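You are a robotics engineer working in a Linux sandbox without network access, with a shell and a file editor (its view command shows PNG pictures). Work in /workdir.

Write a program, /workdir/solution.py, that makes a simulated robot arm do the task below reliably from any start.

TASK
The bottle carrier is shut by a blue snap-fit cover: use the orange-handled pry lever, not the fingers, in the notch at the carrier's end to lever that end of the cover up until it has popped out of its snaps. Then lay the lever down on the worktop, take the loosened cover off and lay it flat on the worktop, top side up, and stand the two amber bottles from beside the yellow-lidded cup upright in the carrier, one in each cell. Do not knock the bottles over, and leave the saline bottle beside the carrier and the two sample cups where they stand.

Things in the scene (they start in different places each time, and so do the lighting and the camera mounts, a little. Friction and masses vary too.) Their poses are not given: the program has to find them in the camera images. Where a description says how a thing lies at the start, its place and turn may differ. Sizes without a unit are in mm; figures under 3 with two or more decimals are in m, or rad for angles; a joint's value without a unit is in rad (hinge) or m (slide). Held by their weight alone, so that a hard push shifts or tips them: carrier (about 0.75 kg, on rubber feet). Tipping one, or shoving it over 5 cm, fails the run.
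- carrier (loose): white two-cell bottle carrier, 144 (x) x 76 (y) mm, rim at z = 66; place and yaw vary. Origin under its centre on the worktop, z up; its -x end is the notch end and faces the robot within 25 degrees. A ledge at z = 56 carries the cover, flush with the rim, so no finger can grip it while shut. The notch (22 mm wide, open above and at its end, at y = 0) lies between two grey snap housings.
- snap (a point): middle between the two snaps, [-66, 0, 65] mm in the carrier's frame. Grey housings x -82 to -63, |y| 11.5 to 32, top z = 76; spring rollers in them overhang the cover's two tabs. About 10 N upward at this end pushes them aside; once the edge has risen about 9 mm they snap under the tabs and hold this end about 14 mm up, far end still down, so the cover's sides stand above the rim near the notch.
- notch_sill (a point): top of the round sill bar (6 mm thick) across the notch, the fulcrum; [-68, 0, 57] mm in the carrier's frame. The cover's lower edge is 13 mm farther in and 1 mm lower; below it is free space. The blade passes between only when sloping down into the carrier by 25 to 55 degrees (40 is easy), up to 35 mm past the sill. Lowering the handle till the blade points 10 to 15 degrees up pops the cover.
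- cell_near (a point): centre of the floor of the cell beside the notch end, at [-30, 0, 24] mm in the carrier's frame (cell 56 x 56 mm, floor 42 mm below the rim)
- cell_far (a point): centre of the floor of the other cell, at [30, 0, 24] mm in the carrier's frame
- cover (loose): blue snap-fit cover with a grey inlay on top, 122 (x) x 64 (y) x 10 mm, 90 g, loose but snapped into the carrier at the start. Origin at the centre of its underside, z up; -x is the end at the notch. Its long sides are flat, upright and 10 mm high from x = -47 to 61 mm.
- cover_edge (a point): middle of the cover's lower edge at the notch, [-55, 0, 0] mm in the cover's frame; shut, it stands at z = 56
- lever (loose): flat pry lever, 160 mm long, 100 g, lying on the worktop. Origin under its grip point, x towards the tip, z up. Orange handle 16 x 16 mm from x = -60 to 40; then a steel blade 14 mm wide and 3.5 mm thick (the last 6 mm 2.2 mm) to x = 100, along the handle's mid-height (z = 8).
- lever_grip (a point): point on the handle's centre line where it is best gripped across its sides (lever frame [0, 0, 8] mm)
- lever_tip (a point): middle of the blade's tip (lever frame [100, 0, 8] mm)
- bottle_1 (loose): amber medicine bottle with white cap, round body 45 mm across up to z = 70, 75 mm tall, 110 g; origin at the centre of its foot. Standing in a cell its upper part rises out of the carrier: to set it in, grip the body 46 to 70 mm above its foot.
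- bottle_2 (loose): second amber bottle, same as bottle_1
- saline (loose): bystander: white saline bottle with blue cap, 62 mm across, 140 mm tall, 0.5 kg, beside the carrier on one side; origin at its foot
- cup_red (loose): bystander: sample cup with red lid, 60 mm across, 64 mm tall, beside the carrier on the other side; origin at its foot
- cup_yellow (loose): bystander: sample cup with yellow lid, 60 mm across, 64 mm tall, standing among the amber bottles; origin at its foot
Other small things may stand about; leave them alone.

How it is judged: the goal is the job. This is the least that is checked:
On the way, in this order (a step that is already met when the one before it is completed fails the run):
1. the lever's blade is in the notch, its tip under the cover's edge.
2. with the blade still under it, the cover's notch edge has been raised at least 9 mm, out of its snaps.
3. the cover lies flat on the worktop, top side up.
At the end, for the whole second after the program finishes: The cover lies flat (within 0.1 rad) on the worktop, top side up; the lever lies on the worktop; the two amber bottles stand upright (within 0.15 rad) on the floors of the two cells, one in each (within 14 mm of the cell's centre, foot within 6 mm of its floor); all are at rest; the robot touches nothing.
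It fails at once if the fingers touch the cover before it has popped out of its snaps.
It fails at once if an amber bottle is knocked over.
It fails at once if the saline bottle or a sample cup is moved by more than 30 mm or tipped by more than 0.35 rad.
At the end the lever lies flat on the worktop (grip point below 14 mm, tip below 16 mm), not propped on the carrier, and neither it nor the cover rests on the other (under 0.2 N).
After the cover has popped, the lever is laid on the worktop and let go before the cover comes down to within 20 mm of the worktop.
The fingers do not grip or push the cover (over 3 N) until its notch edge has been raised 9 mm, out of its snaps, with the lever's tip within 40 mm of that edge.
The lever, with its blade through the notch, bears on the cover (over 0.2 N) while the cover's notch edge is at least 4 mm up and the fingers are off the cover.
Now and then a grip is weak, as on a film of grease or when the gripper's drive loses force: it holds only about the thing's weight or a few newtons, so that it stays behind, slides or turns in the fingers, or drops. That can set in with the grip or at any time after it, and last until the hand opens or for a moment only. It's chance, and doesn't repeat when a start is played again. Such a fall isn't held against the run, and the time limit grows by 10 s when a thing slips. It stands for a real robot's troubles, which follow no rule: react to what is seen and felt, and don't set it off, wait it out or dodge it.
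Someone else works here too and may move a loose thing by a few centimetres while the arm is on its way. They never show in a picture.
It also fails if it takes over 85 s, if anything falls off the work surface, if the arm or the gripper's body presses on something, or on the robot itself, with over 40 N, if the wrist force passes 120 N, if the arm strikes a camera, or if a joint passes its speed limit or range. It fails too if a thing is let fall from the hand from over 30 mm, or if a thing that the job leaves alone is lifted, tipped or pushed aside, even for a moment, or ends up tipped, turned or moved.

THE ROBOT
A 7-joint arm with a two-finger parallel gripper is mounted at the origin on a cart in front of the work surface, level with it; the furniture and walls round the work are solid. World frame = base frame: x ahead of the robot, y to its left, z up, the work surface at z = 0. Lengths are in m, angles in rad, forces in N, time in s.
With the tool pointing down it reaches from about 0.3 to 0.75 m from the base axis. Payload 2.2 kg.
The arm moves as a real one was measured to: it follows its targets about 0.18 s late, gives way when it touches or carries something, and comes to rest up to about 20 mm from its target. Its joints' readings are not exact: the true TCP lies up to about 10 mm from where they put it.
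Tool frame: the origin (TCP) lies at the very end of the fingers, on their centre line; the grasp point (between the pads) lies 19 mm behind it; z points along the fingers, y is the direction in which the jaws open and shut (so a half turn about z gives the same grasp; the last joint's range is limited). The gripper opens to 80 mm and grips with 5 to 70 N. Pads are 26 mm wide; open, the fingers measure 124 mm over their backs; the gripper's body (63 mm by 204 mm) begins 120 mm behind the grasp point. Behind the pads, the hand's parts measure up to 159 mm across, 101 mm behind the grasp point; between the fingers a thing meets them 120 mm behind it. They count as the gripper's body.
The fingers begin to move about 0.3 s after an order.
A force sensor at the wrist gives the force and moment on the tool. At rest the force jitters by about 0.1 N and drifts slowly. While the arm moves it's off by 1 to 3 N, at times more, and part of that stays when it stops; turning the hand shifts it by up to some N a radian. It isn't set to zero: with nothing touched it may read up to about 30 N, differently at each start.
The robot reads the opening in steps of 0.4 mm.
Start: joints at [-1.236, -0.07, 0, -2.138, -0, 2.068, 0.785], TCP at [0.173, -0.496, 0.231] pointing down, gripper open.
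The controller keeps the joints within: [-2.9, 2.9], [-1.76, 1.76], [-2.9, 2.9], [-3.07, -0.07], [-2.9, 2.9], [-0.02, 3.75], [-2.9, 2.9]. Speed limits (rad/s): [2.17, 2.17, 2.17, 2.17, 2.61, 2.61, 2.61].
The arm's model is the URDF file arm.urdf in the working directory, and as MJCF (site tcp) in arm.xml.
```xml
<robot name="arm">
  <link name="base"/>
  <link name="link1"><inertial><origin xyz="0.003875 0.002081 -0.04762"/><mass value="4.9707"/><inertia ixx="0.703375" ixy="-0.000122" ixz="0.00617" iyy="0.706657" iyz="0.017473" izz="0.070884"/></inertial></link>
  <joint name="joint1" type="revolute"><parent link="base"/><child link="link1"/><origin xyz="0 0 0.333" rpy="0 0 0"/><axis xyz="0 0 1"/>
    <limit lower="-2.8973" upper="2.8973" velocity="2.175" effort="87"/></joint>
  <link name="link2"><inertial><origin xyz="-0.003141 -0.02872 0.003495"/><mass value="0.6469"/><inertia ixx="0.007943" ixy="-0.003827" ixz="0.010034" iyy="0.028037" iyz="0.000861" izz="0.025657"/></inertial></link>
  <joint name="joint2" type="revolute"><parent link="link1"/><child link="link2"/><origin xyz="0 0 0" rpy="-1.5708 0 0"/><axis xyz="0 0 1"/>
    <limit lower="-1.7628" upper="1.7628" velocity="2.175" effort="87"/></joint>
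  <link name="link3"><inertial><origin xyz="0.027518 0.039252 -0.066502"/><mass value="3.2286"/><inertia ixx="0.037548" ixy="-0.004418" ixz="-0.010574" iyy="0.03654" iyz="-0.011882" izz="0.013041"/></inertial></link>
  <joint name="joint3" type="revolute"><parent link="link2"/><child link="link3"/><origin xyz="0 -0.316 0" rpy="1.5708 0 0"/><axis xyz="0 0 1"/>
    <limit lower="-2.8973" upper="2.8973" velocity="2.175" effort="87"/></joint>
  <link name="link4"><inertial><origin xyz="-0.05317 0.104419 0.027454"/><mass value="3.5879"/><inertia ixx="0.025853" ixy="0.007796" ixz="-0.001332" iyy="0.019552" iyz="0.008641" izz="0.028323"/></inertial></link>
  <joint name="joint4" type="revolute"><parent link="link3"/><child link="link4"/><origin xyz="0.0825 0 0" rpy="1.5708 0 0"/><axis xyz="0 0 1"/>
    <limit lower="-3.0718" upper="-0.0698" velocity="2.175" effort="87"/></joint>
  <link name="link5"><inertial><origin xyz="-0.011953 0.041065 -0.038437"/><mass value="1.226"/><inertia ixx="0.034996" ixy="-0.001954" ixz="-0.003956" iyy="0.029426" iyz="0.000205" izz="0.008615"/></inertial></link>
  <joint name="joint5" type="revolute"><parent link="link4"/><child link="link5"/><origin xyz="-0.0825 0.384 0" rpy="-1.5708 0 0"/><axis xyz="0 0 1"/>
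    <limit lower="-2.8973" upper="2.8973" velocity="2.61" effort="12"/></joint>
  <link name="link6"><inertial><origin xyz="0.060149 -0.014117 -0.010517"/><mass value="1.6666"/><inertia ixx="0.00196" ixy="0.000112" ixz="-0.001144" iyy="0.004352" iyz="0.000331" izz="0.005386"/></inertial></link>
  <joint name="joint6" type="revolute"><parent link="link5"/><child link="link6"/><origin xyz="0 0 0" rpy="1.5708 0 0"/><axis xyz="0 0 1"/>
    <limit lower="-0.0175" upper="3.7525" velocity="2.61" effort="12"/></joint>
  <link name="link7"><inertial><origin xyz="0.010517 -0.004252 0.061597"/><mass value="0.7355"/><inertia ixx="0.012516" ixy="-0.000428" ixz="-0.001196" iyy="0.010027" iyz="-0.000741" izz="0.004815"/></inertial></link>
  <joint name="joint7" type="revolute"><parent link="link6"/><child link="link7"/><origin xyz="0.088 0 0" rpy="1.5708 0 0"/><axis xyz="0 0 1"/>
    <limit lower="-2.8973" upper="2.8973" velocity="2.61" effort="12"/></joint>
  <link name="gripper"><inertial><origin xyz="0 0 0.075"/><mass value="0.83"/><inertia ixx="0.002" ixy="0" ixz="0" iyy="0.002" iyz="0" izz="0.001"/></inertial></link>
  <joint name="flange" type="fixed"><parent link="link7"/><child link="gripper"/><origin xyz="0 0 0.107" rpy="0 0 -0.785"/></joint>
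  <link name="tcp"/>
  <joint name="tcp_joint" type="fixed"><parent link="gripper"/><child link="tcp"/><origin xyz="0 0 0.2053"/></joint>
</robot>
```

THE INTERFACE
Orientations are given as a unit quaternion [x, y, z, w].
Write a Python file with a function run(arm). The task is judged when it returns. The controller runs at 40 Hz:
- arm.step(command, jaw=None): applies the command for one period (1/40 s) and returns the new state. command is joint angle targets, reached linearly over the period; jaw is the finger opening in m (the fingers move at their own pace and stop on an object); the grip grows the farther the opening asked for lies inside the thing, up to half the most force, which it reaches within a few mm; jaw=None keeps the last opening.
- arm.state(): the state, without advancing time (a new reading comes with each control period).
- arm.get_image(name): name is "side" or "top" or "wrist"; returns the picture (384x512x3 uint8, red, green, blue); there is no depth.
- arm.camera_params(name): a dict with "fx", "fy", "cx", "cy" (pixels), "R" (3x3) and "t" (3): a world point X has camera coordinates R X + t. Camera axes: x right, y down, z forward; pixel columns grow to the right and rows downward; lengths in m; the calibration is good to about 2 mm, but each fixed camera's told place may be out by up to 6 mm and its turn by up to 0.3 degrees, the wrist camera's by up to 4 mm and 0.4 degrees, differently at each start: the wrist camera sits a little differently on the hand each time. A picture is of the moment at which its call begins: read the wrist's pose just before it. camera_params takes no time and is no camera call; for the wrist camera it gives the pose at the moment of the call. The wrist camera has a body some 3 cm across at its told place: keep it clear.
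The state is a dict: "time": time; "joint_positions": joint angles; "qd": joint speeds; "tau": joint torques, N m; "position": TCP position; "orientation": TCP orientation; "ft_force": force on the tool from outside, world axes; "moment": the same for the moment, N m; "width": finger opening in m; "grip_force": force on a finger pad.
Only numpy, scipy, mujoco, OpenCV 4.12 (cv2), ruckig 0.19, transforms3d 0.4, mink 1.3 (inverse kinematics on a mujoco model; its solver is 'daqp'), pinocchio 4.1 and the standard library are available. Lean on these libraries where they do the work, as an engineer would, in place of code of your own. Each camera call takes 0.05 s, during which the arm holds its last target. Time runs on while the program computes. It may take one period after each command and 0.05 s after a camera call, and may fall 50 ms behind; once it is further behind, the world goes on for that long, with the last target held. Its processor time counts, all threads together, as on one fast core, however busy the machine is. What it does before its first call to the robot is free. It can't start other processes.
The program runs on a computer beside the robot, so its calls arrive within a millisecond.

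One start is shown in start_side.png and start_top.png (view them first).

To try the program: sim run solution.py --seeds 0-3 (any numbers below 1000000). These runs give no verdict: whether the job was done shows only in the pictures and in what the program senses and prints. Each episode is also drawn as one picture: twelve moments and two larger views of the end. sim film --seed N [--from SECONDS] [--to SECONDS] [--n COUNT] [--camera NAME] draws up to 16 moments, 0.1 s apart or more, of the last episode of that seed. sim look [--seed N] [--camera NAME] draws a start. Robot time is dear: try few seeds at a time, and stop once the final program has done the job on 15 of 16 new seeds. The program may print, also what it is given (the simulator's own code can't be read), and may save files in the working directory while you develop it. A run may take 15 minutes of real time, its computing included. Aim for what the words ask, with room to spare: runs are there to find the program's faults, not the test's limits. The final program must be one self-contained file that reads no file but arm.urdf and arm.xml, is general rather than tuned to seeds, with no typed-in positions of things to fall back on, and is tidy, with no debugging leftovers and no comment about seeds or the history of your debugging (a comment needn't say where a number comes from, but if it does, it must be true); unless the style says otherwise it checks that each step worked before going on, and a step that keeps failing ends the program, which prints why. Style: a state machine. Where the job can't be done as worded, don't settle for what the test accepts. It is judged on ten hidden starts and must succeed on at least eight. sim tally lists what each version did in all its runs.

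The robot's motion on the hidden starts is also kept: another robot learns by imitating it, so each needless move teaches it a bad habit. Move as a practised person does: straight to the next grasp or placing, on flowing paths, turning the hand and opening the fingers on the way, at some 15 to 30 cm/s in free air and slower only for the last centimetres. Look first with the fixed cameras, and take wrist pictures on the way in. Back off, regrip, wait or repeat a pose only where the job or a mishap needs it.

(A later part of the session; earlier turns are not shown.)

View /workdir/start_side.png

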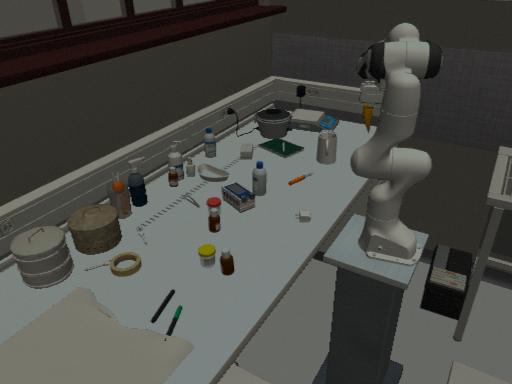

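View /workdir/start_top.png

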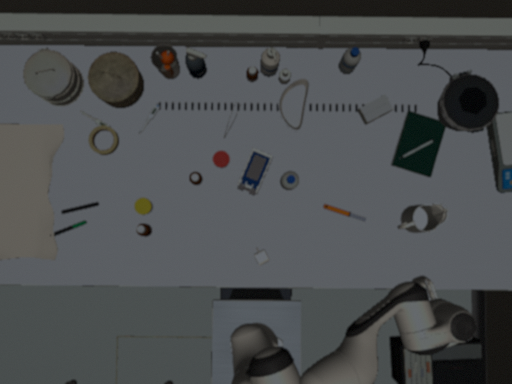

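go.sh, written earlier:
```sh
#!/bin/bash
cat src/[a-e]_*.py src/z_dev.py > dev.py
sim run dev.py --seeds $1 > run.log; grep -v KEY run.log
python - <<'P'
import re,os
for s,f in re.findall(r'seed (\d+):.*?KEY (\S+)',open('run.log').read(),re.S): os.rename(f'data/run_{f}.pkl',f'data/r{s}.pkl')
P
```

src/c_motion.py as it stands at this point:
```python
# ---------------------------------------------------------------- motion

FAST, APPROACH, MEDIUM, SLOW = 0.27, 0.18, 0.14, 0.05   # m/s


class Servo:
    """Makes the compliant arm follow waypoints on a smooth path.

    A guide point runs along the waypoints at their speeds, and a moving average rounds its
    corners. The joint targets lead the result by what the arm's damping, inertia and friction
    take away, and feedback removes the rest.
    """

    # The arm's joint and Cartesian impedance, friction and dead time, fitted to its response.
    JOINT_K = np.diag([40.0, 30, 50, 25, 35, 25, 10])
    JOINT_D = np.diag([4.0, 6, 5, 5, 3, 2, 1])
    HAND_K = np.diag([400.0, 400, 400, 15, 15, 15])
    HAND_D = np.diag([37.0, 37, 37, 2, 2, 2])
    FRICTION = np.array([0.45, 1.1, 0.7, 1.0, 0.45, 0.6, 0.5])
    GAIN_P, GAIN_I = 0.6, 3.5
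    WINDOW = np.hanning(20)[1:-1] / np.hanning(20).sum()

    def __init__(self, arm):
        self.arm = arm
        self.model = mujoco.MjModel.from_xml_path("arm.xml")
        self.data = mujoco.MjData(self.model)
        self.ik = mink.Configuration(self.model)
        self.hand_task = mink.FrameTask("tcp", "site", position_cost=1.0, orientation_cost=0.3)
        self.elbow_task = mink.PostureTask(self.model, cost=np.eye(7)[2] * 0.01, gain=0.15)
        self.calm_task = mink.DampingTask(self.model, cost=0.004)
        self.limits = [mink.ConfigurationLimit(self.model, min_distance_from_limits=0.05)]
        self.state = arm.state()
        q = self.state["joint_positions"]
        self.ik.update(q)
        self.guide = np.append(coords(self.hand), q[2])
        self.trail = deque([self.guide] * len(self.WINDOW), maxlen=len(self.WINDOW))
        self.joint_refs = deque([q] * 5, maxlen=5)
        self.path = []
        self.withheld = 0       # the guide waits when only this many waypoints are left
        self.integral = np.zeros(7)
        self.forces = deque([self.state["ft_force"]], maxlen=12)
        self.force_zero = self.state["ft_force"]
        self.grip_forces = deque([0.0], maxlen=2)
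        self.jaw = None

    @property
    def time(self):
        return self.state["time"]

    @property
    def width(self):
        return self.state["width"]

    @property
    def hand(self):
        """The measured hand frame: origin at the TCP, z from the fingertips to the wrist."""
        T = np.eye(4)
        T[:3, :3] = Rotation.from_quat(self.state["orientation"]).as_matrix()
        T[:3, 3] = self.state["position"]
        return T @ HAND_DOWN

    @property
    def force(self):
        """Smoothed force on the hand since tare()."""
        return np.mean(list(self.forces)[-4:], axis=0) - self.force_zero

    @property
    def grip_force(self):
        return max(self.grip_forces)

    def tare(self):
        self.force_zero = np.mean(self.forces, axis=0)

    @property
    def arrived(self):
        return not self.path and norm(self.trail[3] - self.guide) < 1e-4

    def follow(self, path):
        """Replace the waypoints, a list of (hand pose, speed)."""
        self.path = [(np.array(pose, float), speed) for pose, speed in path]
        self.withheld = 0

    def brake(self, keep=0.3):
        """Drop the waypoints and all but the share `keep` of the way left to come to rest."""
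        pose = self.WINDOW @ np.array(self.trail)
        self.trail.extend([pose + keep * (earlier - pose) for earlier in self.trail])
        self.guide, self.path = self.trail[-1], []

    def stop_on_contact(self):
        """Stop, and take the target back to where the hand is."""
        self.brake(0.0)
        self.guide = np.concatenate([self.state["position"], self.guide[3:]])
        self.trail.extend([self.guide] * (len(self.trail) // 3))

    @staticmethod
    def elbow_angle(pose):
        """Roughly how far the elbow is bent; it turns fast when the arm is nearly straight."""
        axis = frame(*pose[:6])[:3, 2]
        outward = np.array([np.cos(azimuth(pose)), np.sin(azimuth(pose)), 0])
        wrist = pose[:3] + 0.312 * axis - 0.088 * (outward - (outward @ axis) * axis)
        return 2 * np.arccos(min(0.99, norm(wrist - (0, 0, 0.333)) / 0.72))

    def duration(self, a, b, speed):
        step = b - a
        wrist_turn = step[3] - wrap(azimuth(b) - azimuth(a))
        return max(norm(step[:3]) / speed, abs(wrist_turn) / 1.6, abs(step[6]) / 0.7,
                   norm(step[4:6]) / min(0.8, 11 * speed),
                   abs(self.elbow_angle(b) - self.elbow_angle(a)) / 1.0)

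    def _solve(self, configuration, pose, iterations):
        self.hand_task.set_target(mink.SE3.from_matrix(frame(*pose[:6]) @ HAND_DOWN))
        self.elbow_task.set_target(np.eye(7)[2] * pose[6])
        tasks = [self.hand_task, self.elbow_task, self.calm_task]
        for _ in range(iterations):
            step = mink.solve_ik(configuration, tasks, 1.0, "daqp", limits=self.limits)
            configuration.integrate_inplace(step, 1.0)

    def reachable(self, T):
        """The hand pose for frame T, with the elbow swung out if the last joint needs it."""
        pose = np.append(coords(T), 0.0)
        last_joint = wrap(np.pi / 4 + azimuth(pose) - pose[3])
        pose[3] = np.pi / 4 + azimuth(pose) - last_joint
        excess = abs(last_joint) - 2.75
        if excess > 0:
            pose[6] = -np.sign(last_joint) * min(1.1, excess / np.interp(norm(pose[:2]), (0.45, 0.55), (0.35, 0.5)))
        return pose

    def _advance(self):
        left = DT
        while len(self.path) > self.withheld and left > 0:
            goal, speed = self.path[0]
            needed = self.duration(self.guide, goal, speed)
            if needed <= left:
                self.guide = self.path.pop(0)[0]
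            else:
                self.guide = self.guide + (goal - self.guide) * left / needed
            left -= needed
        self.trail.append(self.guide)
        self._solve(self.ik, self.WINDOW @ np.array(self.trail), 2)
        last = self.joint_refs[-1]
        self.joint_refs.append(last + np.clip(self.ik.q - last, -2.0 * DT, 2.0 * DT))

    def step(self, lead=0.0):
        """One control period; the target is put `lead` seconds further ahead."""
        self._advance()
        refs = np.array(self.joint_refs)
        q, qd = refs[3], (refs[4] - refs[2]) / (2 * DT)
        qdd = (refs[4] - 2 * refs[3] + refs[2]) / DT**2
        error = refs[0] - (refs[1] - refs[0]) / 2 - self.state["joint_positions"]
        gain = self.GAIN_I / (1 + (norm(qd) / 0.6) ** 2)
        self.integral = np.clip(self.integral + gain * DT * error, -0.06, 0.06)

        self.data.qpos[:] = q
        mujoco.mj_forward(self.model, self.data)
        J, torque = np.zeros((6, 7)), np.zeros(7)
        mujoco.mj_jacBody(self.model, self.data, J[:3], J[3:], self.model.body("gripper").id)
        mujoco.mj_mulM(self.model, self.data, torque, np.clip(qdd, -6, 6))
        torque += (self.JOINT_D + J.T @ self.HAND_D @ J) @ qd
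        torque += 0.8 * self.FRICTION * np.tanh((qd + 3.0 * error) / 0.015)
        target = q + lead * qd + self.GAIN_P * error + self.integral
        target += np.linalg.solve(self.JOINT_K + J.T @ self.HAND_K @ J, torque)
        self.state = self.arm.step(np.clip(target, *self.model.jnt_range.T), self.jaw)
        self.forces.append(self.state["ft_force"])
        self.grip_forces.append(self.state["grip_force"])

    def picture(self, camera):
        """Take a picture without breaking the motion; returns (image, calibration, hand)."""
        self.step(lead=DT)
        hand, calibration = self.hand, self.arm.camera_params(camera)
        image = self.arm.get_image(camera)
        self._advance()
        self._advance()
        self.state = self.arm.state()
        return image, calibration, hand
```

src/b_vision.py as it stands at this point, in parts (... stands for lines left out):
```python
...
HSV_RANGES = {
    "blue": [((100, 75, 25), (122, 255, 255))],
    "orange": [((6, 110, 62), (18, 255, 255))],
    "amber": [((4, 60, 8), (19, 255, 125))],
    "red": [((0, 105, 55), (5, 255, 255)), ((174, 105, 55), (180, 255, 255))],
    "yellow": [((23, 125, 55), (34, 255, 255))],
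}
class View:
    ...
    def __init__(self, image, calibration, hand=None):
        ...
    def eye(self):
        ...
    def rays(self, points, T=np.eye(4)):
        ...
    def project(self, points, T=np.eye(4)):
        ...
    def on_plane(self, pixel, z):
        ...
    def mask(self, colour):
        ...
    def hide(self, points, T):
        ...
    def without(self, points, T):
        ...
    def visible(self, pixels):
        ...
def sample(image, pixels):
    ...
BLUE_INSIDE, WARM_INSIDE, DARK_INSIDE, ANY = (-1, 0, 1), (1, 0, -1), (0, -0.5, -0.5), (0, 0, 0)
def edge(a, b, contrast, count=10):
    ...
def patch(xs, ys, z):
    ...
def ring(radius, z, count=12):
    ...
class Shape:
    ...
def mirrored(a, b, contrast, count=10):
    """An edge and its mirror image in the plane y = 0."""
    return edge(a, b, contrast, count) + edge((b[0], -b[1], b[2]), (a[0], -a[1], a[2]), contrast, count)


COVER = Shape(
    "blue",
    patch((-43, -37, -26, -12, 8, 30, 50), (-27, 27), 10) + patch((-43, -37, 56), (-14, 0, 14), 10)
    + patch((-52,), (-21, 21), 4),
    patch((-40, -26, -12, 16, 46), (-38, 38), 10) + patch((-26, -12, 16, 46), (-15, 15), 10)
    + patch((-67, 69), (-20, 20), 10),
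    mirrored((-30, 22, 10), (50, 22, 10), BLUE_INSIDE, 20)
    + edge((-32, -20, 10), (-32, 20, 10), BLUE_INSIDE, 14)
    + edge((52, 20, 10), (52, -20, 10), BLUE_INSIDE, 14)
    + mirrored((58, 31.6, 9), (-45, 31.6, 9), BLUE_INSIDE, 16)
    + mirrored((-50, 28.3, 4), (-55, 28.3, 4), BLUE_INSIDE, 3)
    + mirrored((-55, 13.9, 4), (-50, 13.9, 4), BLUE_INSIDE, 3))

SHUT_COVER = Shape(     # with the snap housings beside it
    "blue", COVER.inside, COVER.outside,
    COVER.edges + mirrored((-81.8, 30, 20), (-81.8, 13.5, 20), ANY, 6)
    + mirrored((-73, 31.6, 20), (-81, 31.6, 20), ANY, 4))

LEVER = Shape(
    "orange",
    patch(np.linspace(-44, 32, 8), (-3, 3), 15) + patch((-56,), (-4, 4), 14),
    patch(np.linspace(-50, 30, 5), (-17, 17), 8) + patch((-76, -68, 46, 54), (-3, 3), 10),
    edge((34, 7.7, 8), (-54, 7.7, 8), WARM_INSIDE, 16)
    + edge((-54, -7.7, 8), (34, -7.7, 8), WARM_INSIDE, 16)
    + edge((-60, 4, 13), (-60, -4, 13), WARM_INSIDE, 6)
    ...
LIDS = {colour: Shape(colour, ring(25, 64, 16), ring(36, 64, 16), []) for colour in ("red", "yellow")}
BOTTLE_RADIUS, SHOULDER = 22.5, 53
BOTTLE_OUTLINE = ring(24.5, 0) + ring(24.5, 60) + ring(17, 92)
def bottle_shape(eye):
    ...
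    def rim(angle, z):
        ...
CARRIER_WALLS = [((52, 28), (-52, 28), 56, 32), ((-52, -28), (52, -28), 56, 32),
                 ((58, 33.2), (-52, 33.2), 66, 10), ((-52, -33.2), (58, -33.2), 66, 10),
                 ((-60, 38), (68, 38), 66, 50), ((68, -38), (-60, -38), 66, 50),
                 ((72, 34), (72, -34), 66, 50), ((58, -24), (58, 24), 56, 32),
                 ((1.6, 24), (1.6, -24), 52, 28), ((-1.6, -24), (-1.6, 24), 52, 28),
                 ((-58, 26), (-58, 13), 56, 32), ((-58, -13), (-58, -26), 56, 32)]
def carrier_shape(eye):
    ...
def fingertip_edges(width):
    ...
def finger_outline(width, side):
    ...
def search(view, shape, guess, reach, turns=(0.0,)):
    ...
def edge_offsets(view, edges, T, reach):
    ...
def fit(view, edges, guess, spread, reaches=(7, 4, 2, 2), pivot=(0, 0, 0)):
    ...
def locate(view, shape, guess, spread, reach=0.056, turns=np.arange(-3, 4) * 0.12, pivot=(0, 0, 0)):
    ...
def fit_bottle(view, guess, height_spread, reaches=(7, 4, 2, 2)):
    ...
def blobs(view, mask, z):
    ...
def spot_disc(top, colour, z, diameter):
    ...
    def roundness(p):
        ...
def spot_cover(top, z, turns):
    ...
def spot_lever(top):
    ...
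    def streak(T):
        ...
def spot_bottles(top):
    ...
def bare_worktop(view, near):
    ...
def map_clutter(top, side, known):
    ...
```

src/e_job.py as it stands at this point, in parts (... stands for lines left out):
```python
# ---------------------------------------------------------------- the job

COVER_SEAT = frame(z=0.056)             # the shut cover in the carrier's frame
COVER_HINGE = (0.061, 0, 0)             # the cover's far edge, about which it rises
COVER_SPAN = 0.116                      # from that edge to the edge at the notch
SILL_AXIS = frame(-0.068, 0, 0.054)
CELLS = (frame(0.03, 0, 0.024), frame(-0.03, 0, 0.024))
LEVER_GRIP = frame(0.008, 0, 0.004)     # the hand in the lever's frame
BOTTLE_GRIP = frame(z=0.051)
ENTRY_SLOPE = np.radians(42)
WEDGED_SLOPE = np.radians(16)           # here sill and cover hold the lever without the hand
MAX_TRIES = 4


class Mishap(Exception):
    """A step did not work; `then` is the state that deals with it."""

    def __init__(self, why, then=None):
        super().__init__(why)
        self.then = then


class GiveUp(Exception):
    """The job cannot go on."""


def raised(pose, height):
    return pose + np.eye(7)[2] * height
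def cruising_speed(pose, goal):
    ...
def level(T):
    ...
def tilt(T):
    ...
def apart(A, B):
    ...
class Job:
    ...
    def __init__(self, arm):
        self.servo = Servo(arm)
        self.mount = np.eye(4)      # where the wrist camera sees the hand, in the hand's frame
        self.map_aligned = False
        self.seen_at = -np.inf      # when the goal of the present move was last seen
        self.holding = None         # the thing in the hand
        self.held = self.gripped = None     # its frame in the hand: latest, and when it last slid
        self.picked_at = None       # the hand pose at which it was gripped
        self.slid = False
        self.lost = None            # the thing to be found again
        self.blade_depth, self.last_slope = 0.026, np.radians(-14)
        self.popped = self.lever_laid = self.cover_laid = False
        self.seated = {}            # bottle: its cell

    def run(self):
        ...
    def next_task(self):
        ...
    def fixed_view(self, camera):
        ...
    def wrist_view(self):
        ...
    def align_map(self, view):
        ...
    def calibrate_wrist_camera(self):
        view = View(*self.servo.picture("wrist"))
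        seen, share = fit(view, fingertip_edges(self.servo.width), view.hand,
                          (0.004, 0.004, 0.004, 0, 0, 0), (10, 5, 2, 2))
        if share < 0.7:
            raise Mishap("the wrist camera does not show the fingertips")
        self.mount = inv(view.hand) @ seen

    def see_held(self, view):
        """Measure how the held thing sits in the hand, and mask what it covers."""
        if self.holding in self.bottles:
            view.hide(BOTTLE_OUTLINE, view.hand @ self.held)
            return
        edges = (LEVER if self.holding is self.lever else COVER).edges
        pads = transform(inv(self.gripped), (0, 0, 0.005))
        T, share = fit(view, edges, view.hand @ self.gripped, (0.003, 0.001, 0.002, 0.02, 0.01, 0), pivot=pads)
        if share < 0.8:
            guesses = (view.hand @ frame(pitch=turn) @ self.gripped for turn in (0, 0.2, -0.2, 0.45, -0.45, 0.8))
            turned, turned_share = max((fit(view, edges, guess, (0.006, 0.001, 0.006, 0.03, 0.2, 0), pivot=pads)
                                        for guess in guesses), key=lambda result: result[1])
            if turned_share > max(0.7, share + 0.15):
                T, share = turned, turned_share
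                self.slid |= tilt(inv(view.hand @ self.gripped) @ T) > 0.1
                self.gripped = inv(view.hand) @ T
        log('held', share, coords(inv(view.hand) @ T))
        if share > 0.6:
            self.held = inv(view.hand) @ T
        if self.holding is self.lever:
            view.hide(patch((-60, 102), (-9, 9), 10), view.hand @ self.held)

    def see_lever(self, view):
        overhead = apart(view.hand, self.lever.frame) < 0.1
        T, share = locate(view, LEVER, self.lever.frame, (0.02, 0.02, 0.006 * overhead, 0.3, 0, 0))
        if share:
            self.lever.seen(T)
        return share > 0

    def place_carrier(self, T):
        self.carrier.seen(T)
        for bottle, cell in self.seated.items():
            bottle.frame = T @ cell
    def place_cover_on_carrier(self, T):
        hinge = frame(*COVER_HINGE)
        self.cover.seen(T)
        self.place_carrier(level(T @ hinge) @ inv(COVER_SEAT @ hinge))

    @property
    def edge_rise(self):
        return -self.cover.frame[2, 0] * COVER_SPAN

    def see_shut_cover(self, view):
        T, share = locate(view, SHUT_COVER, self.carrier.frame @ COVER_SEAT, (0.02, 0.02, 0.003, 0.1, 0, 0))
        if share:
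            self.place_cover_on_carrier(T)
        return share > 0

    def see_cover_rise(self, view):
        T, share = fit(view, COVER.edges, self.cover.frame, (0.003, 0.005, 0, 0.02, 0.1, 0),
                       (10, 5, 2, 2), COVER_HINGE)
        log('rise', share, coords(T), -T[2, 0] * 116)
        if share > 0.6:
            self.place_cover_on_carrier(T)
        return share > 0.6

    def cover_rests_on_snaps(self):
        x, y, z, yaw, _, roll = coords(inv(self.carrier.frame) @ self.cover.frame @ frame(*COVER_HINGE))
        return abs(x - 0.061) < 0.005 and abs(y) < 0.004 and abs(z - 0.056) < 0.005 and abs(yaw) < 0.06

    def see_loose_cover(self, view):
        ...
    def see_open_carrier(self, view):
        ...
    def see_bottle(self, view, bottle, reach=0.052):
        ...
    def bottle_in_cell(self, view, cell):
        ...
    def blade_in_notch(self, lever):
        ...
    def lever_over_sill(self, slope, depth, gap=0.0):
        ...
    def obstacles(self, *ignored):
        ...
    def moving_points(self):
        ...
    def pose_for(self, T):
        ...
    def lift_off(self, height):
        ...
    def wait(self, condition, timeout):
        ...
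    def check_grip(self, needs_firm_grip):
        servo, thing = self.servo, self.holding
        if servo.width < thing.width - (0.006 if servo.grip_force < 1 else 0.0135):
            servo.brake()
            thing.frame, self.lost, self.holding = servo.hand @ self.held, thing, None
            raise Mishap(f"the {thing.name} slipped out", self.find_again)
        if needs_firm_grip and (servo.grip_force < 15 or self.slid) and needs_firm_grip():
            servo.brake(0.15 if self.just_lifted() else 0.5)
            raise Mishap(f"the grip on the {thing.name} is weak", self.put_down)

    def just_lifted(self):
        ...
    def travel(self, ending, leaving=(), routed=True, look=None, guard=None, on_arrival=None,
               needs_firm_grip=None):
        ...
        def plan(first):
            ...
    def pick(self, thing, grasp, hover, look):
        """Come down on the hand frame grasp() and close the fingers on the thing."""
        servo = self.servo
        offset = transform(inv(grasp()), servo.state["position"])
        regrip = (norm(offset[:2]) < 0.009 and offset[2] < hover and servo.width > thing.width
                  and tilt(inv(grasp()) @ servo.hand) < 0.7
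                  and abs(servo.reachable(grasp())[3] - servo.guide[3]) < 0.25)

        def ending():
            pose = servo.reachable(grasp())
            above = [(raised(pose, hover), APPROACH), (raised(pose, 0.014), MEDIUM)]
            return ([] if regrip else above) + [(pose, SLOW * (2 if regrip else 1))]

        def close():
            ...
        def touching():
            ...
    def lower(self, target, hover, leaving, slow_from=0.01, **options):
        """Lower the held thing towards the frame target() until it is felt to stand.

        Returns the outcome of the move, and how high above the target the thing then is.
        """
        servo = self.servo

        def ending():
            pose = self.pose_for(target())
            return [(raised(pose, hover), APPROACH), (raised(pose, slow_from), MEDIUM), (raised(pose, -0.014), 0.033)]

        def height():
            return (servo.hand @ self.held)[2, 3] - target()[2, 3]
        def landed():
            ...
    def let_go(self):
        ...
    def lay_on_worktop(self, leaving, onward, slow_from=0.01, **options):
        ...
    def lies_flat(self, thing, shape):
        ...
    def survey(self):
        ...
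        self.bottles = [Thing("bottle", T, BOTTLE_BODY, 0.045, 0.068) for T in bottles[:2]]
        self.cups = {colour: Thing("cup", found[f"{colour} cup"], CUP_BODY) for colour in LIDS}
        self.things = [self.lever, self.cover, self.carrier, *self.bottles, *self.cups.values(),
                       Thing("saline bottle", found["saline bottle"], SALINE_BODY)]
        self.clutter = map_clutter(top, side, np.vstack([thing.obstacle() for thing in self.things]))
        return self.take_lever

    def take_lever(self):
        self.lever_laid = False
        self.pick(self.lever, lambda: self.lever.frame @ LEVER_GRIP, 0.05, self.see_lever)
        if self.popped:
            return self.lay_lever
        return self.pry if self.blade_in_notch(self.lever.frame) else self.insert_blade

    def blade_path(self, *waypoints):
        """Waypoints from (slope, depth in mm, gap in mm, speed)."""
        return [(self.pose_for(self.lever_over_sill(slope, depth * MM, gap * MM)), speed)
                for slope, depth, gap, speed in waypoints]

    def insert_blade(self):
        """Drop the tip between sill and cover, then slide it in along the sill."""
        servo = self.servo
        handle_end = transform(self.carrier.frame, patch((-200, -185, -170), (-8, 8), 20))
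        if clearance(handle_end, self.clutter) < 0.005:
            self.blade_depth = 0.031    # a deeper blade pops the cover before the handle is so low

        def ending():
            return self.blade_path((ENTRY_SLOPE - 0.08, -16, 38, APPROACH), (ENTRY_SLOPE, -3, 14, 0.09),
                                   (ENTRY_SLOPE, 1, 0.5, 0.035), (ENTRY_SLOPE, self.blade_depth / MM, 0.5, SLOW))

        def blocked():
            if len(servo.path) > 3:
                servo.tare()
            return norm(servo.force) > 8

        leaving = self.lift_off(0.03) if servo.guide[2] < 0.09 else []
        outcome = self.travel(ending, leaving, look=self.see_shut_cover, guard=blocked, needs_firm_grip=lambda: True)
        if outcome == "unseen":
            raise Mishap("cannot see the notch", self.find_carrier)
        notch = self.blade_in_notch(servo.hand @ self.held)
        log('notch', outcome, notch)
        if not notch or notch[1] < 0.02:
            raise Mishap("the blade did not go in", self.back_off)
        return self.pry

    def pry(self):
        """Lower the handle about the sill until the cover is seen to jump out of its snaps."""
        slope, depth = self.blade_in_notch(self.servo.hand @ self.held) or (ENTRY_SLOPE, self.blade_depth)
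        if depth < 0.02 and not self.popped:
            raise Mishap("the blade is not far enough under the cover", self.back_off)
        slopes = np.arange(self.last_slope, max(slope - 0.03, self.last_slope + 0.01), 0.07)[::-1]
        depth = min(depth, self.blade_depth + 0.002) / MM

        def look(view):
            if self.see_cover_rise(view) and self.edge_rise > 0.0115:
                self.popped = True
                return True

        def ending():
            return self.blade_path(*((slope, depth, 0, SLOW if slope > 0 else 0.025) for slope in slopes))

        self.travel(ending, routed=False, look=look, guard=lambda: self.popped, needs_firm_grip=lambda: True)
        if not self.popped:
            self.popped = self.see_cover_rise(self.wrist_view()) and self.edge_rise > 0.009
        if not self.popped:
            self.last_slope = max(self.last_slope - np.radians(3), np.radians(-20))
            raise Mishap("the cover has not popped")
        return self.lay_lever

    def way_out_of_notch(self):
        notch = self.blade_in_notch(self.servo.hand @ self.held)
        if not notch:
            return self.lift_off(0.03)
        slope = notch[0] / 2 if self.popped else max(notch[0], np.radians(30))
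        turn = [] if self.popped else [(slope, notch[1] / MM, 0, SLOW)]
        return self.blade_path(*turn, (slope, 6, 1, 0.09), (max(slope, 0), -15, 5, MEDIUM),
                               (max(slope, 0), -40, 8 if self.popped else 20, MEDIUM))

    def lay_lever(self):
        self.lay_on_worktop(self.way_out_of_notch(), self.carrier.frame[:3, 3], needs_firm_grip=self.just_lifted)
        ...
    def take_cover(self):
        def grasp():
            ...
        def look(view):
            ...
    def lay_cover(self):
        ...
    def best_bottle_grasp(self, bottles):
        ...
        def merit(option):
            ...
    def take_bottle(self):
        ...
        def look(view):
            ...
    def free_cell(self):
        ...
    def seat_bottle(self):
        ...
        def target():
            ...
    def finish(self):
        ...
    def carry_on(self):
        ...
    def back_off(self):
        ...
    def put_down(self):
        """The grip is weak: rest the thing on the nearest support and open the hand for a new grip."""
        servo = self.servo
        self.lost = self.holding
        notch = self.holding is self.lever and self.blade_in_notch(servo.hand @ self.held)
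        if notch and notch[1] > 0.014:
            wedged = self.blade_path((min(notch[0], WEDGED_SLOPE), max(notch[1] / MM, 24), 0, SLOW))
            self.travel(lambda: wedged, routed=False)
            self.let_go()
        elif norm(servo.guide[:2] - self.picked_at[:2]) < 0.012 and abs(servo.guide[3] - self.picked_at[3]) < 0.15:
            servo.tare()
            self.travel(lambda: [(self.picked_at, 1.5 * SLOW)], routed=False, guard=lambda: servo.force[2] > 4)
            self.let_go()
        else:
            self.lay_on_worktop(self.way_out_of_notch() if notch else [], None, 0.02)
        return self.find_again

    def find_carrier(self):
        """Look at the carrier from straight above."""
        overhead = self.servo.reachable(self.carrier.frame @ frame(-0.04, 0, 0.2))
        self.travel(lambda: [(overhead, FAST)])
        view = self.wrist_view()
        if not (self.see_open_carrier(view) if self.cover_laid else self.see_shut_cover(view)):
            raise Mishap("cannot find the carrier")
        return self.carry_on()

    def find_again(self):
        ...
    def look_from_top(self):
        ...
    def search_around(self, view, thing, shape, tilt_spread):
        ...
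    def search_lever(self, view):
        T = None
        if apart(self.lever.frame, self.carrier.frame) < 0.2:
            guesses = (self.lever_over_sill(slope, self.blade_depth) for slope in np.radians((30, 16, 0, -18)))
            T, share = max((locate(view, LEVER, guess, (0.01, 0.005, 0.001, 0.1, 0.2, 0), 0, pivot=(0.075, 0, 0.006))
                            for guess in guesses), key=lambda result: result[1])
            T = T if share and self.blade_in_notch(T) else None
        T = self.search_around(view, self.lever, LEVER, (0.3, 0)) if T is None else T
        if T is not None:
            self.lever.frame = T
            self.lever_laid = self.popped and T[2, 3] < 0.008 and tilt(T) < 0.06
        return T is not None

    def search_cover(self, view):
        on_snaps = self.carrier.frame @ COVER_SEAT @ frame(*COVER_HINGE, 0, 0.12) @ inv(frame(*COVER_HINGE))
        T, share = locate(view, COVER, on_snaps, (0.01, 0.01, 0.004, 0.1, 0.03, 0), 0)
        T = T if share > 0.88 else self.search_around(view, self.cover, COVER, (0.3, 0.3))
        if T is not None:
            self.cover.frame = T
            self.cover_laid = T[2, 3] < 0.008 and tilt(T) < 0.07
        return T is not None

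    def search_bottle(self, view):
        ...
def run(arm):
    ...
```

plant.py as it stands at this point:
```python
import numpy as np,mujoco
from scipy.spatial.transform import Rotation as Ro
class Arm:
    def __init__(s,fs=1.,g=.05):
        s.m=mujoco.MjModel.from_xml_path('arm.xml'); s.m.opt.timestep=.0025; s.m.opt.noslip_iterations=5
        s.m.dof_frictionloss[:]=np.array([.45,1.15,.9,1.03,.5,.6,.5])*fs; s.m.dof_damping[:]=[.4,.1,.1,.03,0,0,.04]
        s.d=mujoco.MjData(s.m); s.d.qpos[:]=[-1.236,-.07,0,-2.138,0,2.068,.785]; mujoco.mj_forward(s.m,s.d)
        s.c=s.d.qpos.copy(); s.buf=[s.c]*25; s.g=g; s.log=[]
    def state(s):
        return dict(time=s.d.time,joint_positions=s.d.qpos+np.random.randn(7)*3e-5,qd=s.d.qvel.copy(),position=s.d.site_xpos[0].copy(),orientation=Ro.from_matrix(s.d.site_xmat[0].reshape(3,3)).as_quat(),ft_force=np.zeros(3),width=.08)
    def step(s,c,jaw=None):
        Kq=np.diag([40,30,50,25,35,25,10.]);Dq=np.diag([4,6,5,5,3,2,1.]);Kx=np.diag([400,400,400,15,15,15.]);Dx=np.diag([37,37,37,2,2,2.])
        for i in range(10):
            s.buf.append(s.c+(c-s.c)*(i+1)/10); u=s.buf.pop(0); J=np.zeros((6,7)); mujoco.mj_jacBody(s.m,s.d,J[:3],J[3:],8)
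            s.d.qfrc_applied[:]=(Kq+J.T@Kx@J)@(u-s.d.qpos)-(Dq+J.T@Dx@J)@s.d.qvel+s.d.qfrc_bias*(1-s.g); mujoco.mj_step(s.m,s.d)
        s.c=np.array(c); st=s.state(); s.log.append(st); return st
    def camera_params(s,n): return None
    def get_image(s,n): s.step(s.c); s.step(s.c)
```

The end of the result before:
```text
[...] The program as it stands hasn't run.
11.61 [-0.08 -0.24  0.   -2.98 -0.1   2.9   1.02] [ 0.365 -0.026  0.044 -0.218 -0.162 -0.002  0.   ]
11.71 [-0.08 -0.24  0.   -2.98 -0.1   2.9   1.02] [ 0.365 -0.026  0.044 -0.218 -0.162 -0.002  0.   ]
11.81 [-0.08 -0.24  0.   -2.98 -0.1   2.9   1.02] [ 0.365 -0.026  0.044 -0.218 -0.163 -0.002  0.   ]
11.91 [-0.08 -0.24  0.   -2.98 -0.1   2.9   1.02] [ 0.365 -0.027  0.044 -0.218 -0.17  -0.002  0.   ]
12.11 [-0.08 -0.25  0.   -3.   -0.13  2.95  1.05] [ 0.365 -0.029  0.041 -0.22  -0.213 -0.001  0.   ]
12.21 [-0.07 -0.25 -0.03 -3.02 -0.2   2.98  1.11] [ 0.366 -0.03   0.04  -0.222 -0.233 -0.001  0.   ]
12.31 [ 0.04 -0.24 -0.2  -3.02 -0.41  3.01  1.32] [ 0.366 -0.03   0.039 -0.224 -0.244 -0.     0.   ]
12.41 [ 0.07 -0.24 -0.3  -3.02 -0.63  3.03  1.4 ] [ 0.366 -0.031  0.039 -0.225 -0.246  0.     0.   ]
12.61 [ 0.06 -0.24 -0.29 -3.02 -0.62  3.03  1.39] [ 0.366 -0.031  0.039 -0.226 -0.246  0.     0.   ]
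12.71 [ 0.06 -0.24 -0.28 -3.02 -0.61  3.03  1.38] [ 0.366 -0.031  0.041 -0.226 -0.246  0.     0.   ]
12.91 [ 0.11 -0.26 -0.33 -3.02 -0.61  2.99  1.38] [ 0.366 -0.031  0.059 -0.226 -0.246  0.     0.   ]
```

```bash
cd /workdir; cat > ed.py <<'E'
class F:
    def __init__(s,n): s.n='src/'+n+'.py'; s.s=open(s.n).read()
    def sub(s,a,b):
        assert s.s.count(a)>=1,a
        s.s=s.s.replace(a,b)
    def between(s,a,b,new):
        i=s.s.index(a); j=s.s.index(b,i+1); s.s=s.s[:i]+new+s.s[j:]
    def save(s): open(s.n,'w').write(s.s)
E
python - <<'E'
from ed import F
f=F('c_motion')
f.between("    @staticmethod\n    def elbow_angle","    def _solve(","")
f.sub('''cost=np.eye(7)[2] * 0.01, gain=0.15)''','''cost=np.eye(7)[2] * 0.03, gain=0.2)''')
f.sub("cost=0.004)","cost=0.015)")
f.sub("min_distance_from_limits=0.05","min_distance_from_limits=0.04")
f.sub("    GAIN_P, GAIN_I","    JOINT_SPEED = np.array([1.1, 1.1, 1.1, 1.1, 1.4, 1.4, 1.7])\n    GAIN_P, GAIN_I")
f.sub("        self.ik = mink.Configuration(self.model)\n","        self.ik, self.guide_ik = mink.Configuration(self.model), mink.Configuration(self.model)\n")
f.sub("        self.ik.update(q)\n","        self.ik.update(q)\n        self.guide_ik.update(q)\n")
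f.sub("        self.guide, self.path = self.trail[-1], []\n","        self.guide, self.path = self.trail[-1], []\n        self._solve(self.guide_ik, self.guide, 4)\n")
f.between("    def _advance(self):","        self.trail.append(self.guide)",'''    def _ahead(self, time):
        """The guide's pose `time` later, and how many waypoints it has passed by then."""
        pose, passed = self.guide, 0
        for goal, speed in self.path[:len(self.path) - self.withheld]:
            step = goal - pose
            needed = max(norm(step[:3]) / speed, abs(step[3]) / 2.0, abs(step[6]) / 0.7,
                         norm(step[4:6]) / min(0.8, 11 * speed))
            if needed > time:
                return pose + step * time / needed, passed
            pose, passed, time = goal, passed + 1, time - needed
        return pose, passed

    def _advance(self):
        """Move the guide on by one period, or by less if a joint would have to turn too fast."""
        q = self.guide_ik.q
        self._solve(self.guide_ik, self._ahead(DT)[0], 2)
        share = 1 / max(1, np.max(abs(self.guide_ik.q - q) / (self.JOINT_SPEED * DT)))
        self.guide_ik.update(q + share * (self.guide_ik.q - q))
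        self.guide, passed = self._ahead(share * DT)
        del self.path[:passed]
''')
f.sub("np.clip(self.ik.q - last, -2.0 * DT, 2.0 * DT))","np.clip(self.ik.q - last, *np.outer((-1.1, 1.1), self.JOINT_SPEED * DT)))")
f.save()

f=F('b_vision')
f.between("SHUT_COVER = Shape(","LEVER = Shape(",'''
COVER_SEAT = frame(z=0.056)             # the shut cover in the carrier's frame
COVER_HINGE = frame(0.061)              # the cover's far edge, about which it rises
COVER_SPAN = 0.116                      # from that edge to the edge at the notch
COVER_POPPED = COVER_SEAT @ COVER_HINGE @ frame(pitch=0.014 / COVER_SPAN) @ inv(COVER_HINGE)


def covered_carrier_shape(cover):
    """The carrier's snap housings, and the cover at the frame `cover` in the carrier."""
    edges = np.array(COVER.edges)
    edges[:, :3] = transform(cover, edges[:, :3])
    housings = mirrored((-81.8, 30, 76), (-81.8, 13.5, 76), ANY, 6) + mirrored((-73, 31.6, 76), (-81, 31.6, 76), ANY, 4)
    return Shape("blue", list(transform(cover, COVER.inside)), list(transform(cover, COVER.outside)),
                 list(edges) + housings)


SHUT_CARRIER, POPPED_CARRIER = covered_carrier_shape(COVER_SEAT), covered_carrier_shape(COVER_POPPED)

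HANDLE_ENDS = edge((-60, 4, 13), (-60, -4, 13), WARM_INSIDE, 6) + edge((36.6, -4, 16), (36.6, 4, 16), WARM_INSIDE, 6)
''')
f.between('''    edge((34, 7.7, 8)''',"LIDS =",'''    HANDLE_ENDS + mirrored((34, 7.7, 8), (-54, 7.7, 8), WARM_INSIDE, 16)
    + mirrored((97, 7.2, 9), (46, 7.2, 9), ANY) + edge((100, -5, 9), (100, 5, 9), ANY, 6))

''')
f.sub("\n\n\nCOVER_SEAT","\n\nCOVER_SEAT")
f.save()

f=F('e_job')
f.between("COVER_SEAT = frame","SILL_AXIS =","")
f.sub("frame(*COVER_HINGE, 0, 0.12)","XX") ; f.sub("self.carrier.frame @ COVER_SEAT @ XX @ inv(frame(*COVER_HINGE))","self.carrier.frame @ COVER_POPPED")
f.sub("WEDGED_SLOPE = np.radians(16)           # here sill and cover hold the lever without the hand\n","")
f.sub("LEVER_GRIP = frame(0.008,","LEVER_GRIP = frame(0.012,")
f.sub('''        hinge = frame(*COVER_HINGE)
        self.cover.seen(T)
        self.place_carrier(level(T @ hinge) @ inv(COVER_SEAT @ hinge))''','''        self.cover.seen(T)
        self.place_carrier(level(T @ COVER_HINGE) @ inv(COVER_SEAT @ COVER_HINGE))''')
f.sub("(10, 5, 2, 2), COVER_HINGE)","(10, 5, 2, 2), COVER_HINGE[:3, 3])")
f.sub("self.cover.frame @ frame(*COVER_HINGE))","self.cover.frame @ COVER_HINGE)")
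f.between("    def see_held(self","    def see_lever(",'''    def see_held(self, view):
        """Follow how the held thing sits in the hand, and mask what it covers."""
        if self.holding in self.bottles:
            view.hide(BOTTLE_OUTLINE, view.hand @ self.held)
            return
        edges = (LEVER if self.holding is self.lever else COVER).edges
        marks = HANDLE_ENDS if self.holding is self.lever else edges
        pads = transform(inv(self.gripped), (0, 0, 0.005))

        def agreement(T):
            offsets, found = edge_offsets(view, np.array(marks), T, 4)[2:4]
            return np.mean(found & (abs(offsets) < 1.5))

        expected = view.hand @ self.gripped
        T = fit(view, edges, expected, (0.003, 0.001, 0.0015, 0.02, 0.01, 0), pivot=pads)[0]
        moved = inv(expected) @ T
        self.slid = agreement(T) < 0.6 or abs(moved[0, 3]) > 0.006 or abs(moved[2, 3]) > 0.004
        if self.slid:
            guesses = (view.hand @ frame(pitch=turn) @ self.gripped for turn in (0, 0.2, -0.2, 0.45, -0.45, 0.8))
            T, share = max((fit(view, edges, guess, (0.006, 0.001, 0.004, 0.03, 0.2, 0), pivot=pads)
                            for guess in guesses), key=lambda result: result[1])
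        log('held', self.slid, agreement(T), coords(inv(view.hand) @ T))
        if agreement(T) > 0.6 and not self.prying:
            self.held = inv(view.hand) @ T
        if self.holding is self.lever:
            view.hide(patch((-60, 102), (-9, 9), 10), view.hand @ self.held)

''')
f.sub("    def see_lever(self, view):",'''    @property
    def prying(self):
        """Whether the held lever is through the notch, where the carrier hides and loads its blade."""
        notch = self.holding is self.lever and self.blade_in_notch(self.servo.hand @ self.held)
        return bool(notch) and notch[1] > 0.009

    def see_lever(self, view):''')
f.between("    def see_shut_cover(","    def see_cover_rise(",'''    def see_covered_carrier(self, view):
        """Find the carrier; once the lever has been at work, also see whether the cover has popped."""
        spread = (0.02, 0.02, 0.003, 0.1, 0, 0)
        T, share = locate(view, SHUT_CARRIER, self.carrier.frame, spread)
        if self.levered and share < 0.9:
            popped, popped_share = locate(view, POPPED_CARRIER, self.carrier.frame, spread)
            if popped_share > max(0.8, share + 0.08):
                T, share, self.popped = popped, popped_share, True
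        if share:
            self.place_cover_on_carrier(T @ (COVER_POPPED if self.popped else COVER_SEAT))
        return share > 0

''')
f.sub("self.see_shut_cover","self.see_covered_carrier")
f.sub("        self.popped = self.lever_laid","        self.levered = self.popped = self.lever_laid")
f.sub("self.held = self.gripped = None     # its frame in the hand: latest, and when it last slid","self.held = self.gripped = None     # its frame in the hand: now, and when it was gripped")
f.between("    def take_lever(","    def blade_path(",'''    def take_lever(self):
        def grasp():
            T = self.lever.frame @ LEVER_GRIP
            backward = max(0, T[2, 0] - 0.1)    # the arm cannot lean the hand far back
            return T @ frame(z=0.01 * backward, pitch=backward)

        self.lever_laid = False
        self.pick(self.lever, grasp, 0.05, self.see_lever)
        if self.popped:
            return self.lay_lever
        return self.pry if self.prying else self.insert_blade

''')
f.between("        handle_end = transform(","        def ending():",'''        under_handle = transform(self.carrier.frame, patch((-200, -185, -170), (-8, 8), 15))
        cramped = clearance(under_handle, self.clutter) < 0.008 or norm(self.carrier.frame[:2, 3]) < 0.52
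        if cramped and not self.levered:    # a deeper blade pops the cover before the handle is so low
            self.blade_depth, self.last_slope = 0.031, np.radians(-8.5)

''')
f.sub("            return norm(servo.force) > 8\n","            return norm(servo.force) > 8 or self.popped\n")
f.sub('''guard=blocked, needs_firm_grip=lambda: True)
''','''guard=blocked,
                              needs_firm_grip=lambda: not self.prying)
        if self.popped:
            return self.lay_lever
''')
f.between("    def pry(self):","    def way_out_of_notch",'''    def pry(self):
        """Lower the handle about the sill until the cover is seen to jump out of its snaps."""
        servo = self.servo
        slope, depth = self.blade_in_notch(servo.hand @ self.held) or (0, 0)
        if depth < 0.02:
            raise Mishap("the blade is not far enough under the cover", self.back_off)
        slopes = np.arange(self.last_slope, max(slope - 0.03, self.last_slope + 0.01), 0.07)[::-1]
        depth = min(depth, self.blade_depth + 0.001) / MM
        self.levered = True

        def look(view):
            seen = self.see_cover_rise(view)
            self.popped = seen and self.edge_rise > 0.0115
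            return seen

        def ending():
            return self.blade_path(*((slope, depth, 0, SLOW if slope > 0 else 0.025) for slope in slopes))

        servo.tare()
        self.travel(ending, routed=False, look=look, guard=lambda: self.popped or servo.force[2] > 11)
        if not self.popped:
            self.popped = self.see_cover_rise(self.wrist_view()) and self.edge_rise > 0.0098
        if self.popped:
            return self.lay_lever
        if self.slid or servo.grip_force < WEAK_GRIP:
            raise Mishap("the lever gave way in the fingers", self.put_down)
        self.last_slope -= np.radians(2.5)
        raise Mishap("the cover has not popped")

''')
f.sub("servo.grip_force < 15 or","servo.grip_force < WEAK_GRIP or")
f.sub("MAX_TRIES = 4","WEAK_GRIP = 15.0                        # N on a pad; a good grip gives 35\nMAX_TRIES = 4")
f.between("        notch = self.holding is self.lever and self.blade_in_notch(servo.hand @ self.held)\n        if notch and notch[1] > 0.014","        elif norm(servo.guide[:2] - self.picked_at",'''        if self.prying:
            self.let_go()
''')
f.sub("self.lay_on_worktop(self.way_out_of_notch() if notch else [], None, 0.02)","at_notch = self.holding is self.lever and self.blade_in_notch(servo.hand @ self.held)\n            self.lay_on_worktop(self.way_out_of_notch() if at_notch else [], None, 0.02)")
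f.sub('''        if apart(self.lever.frame, self.carrier.frame) < 0.2:
''','''        if apart(self.lever.frame, self.carrier.frame) < 0.2:
            if self.levered and not self.popped:
                self.see_covered_carrier(view)
''')
f.save()
E
sed -i 's/^for kp in.*//; s/^  for ki in.*//; s/^for fs in.*//' t_ctl.py; sed -i 's/ft_force=np.zeros(3),/ft_force=np.zeros(3),grip_force=0,/' plant.py; python t_ctl.py; ./go.sh 58,11,51,0 | grep -v drawn; sim tally | tail -2
```

```text
1 {'GAIN_P': 0.6, 'GAIN_I': 4} rms [1.23 0.73 1.02] slow [0.85 0.44 0.5 ] [2.3 0.8 1.7] end [0.4 0.6 0.4 1.7 0.4]
seed 58: ran (36.54 s, 0.22 s of it while the program computed)
  peaks (forces smoothed over 0.04 s; joint_speed as a share of its limit): {'wrist_N': 10.13, 'joint_speed': 0.76}; upsets: ['lever was moved 17 mm at 1.4 s']
  printed:
    3.6 s, insert_blade: the grip on the lever is weak
    6.2 s, insert_blade: the grip on the lever is weak
    Done after 35.1 s.
seed 11: ran (32.42 s, 0.2 s of it while the program computed)
  peaks (forces smoothed over 0.04 s; joint_speed as a share of its limit): {'wrist_N': 9.16, 'joint_speed': 0.77}
  printed:
    15.3 s, lay_cover: the grip on the cover is weak
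    Done after 31.0 s.
seed 51: ran (15.89 s, 0.22 s of it while the program computed)
  peaks (forces smoothed over 0.04 s; joint_speed as a share of its limit): {'wrist_N': 6.68, 'joint_speed': 0.54}
  printed:
    3.9 s, insert_blade: the grip on the lever is weak
    6.7 s, insert_blade: the grip on the lever is weak
    10.0 s, insert_blade: the grip on the lever is weak
    12.3 s, insert_blade: the grip on the lever is weak
    14.5 s, insert_blade: the grip on the lever is weak
    Stopped: insert_blade keeps failing (the grip on the lever is weak).
seed 0: ran (13.55 s, 0.17 s of it while the program computed)
  peaks (forces smoothed over 0.04 s; joint_speed as a share of its limit): {'wrist_N': 6.95, 'joint_speed': 0.4}
  printed:
    3.4 s, insert_blade: the grip on the lever is weak
    5.6 s, insert_blade: the grip on the lever is weak
    7.8 s, insert_blade: the grip on the lever is weak
    10.0 s, insert_blade: the grip on the lever is weak
    12.2 s, insert_blade: the grip on the lever is weak
    Stopped: insert_blade keeps failing (the grip on the lever is weak).
4 run
version 9, dev.py: 4 runs, on seeds 0,11,51,58; peak wrist force 10 N, highest fall 0 mm, largest shift of a thing to be left alone 1 mm
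The program as it stands hasn't run.
```

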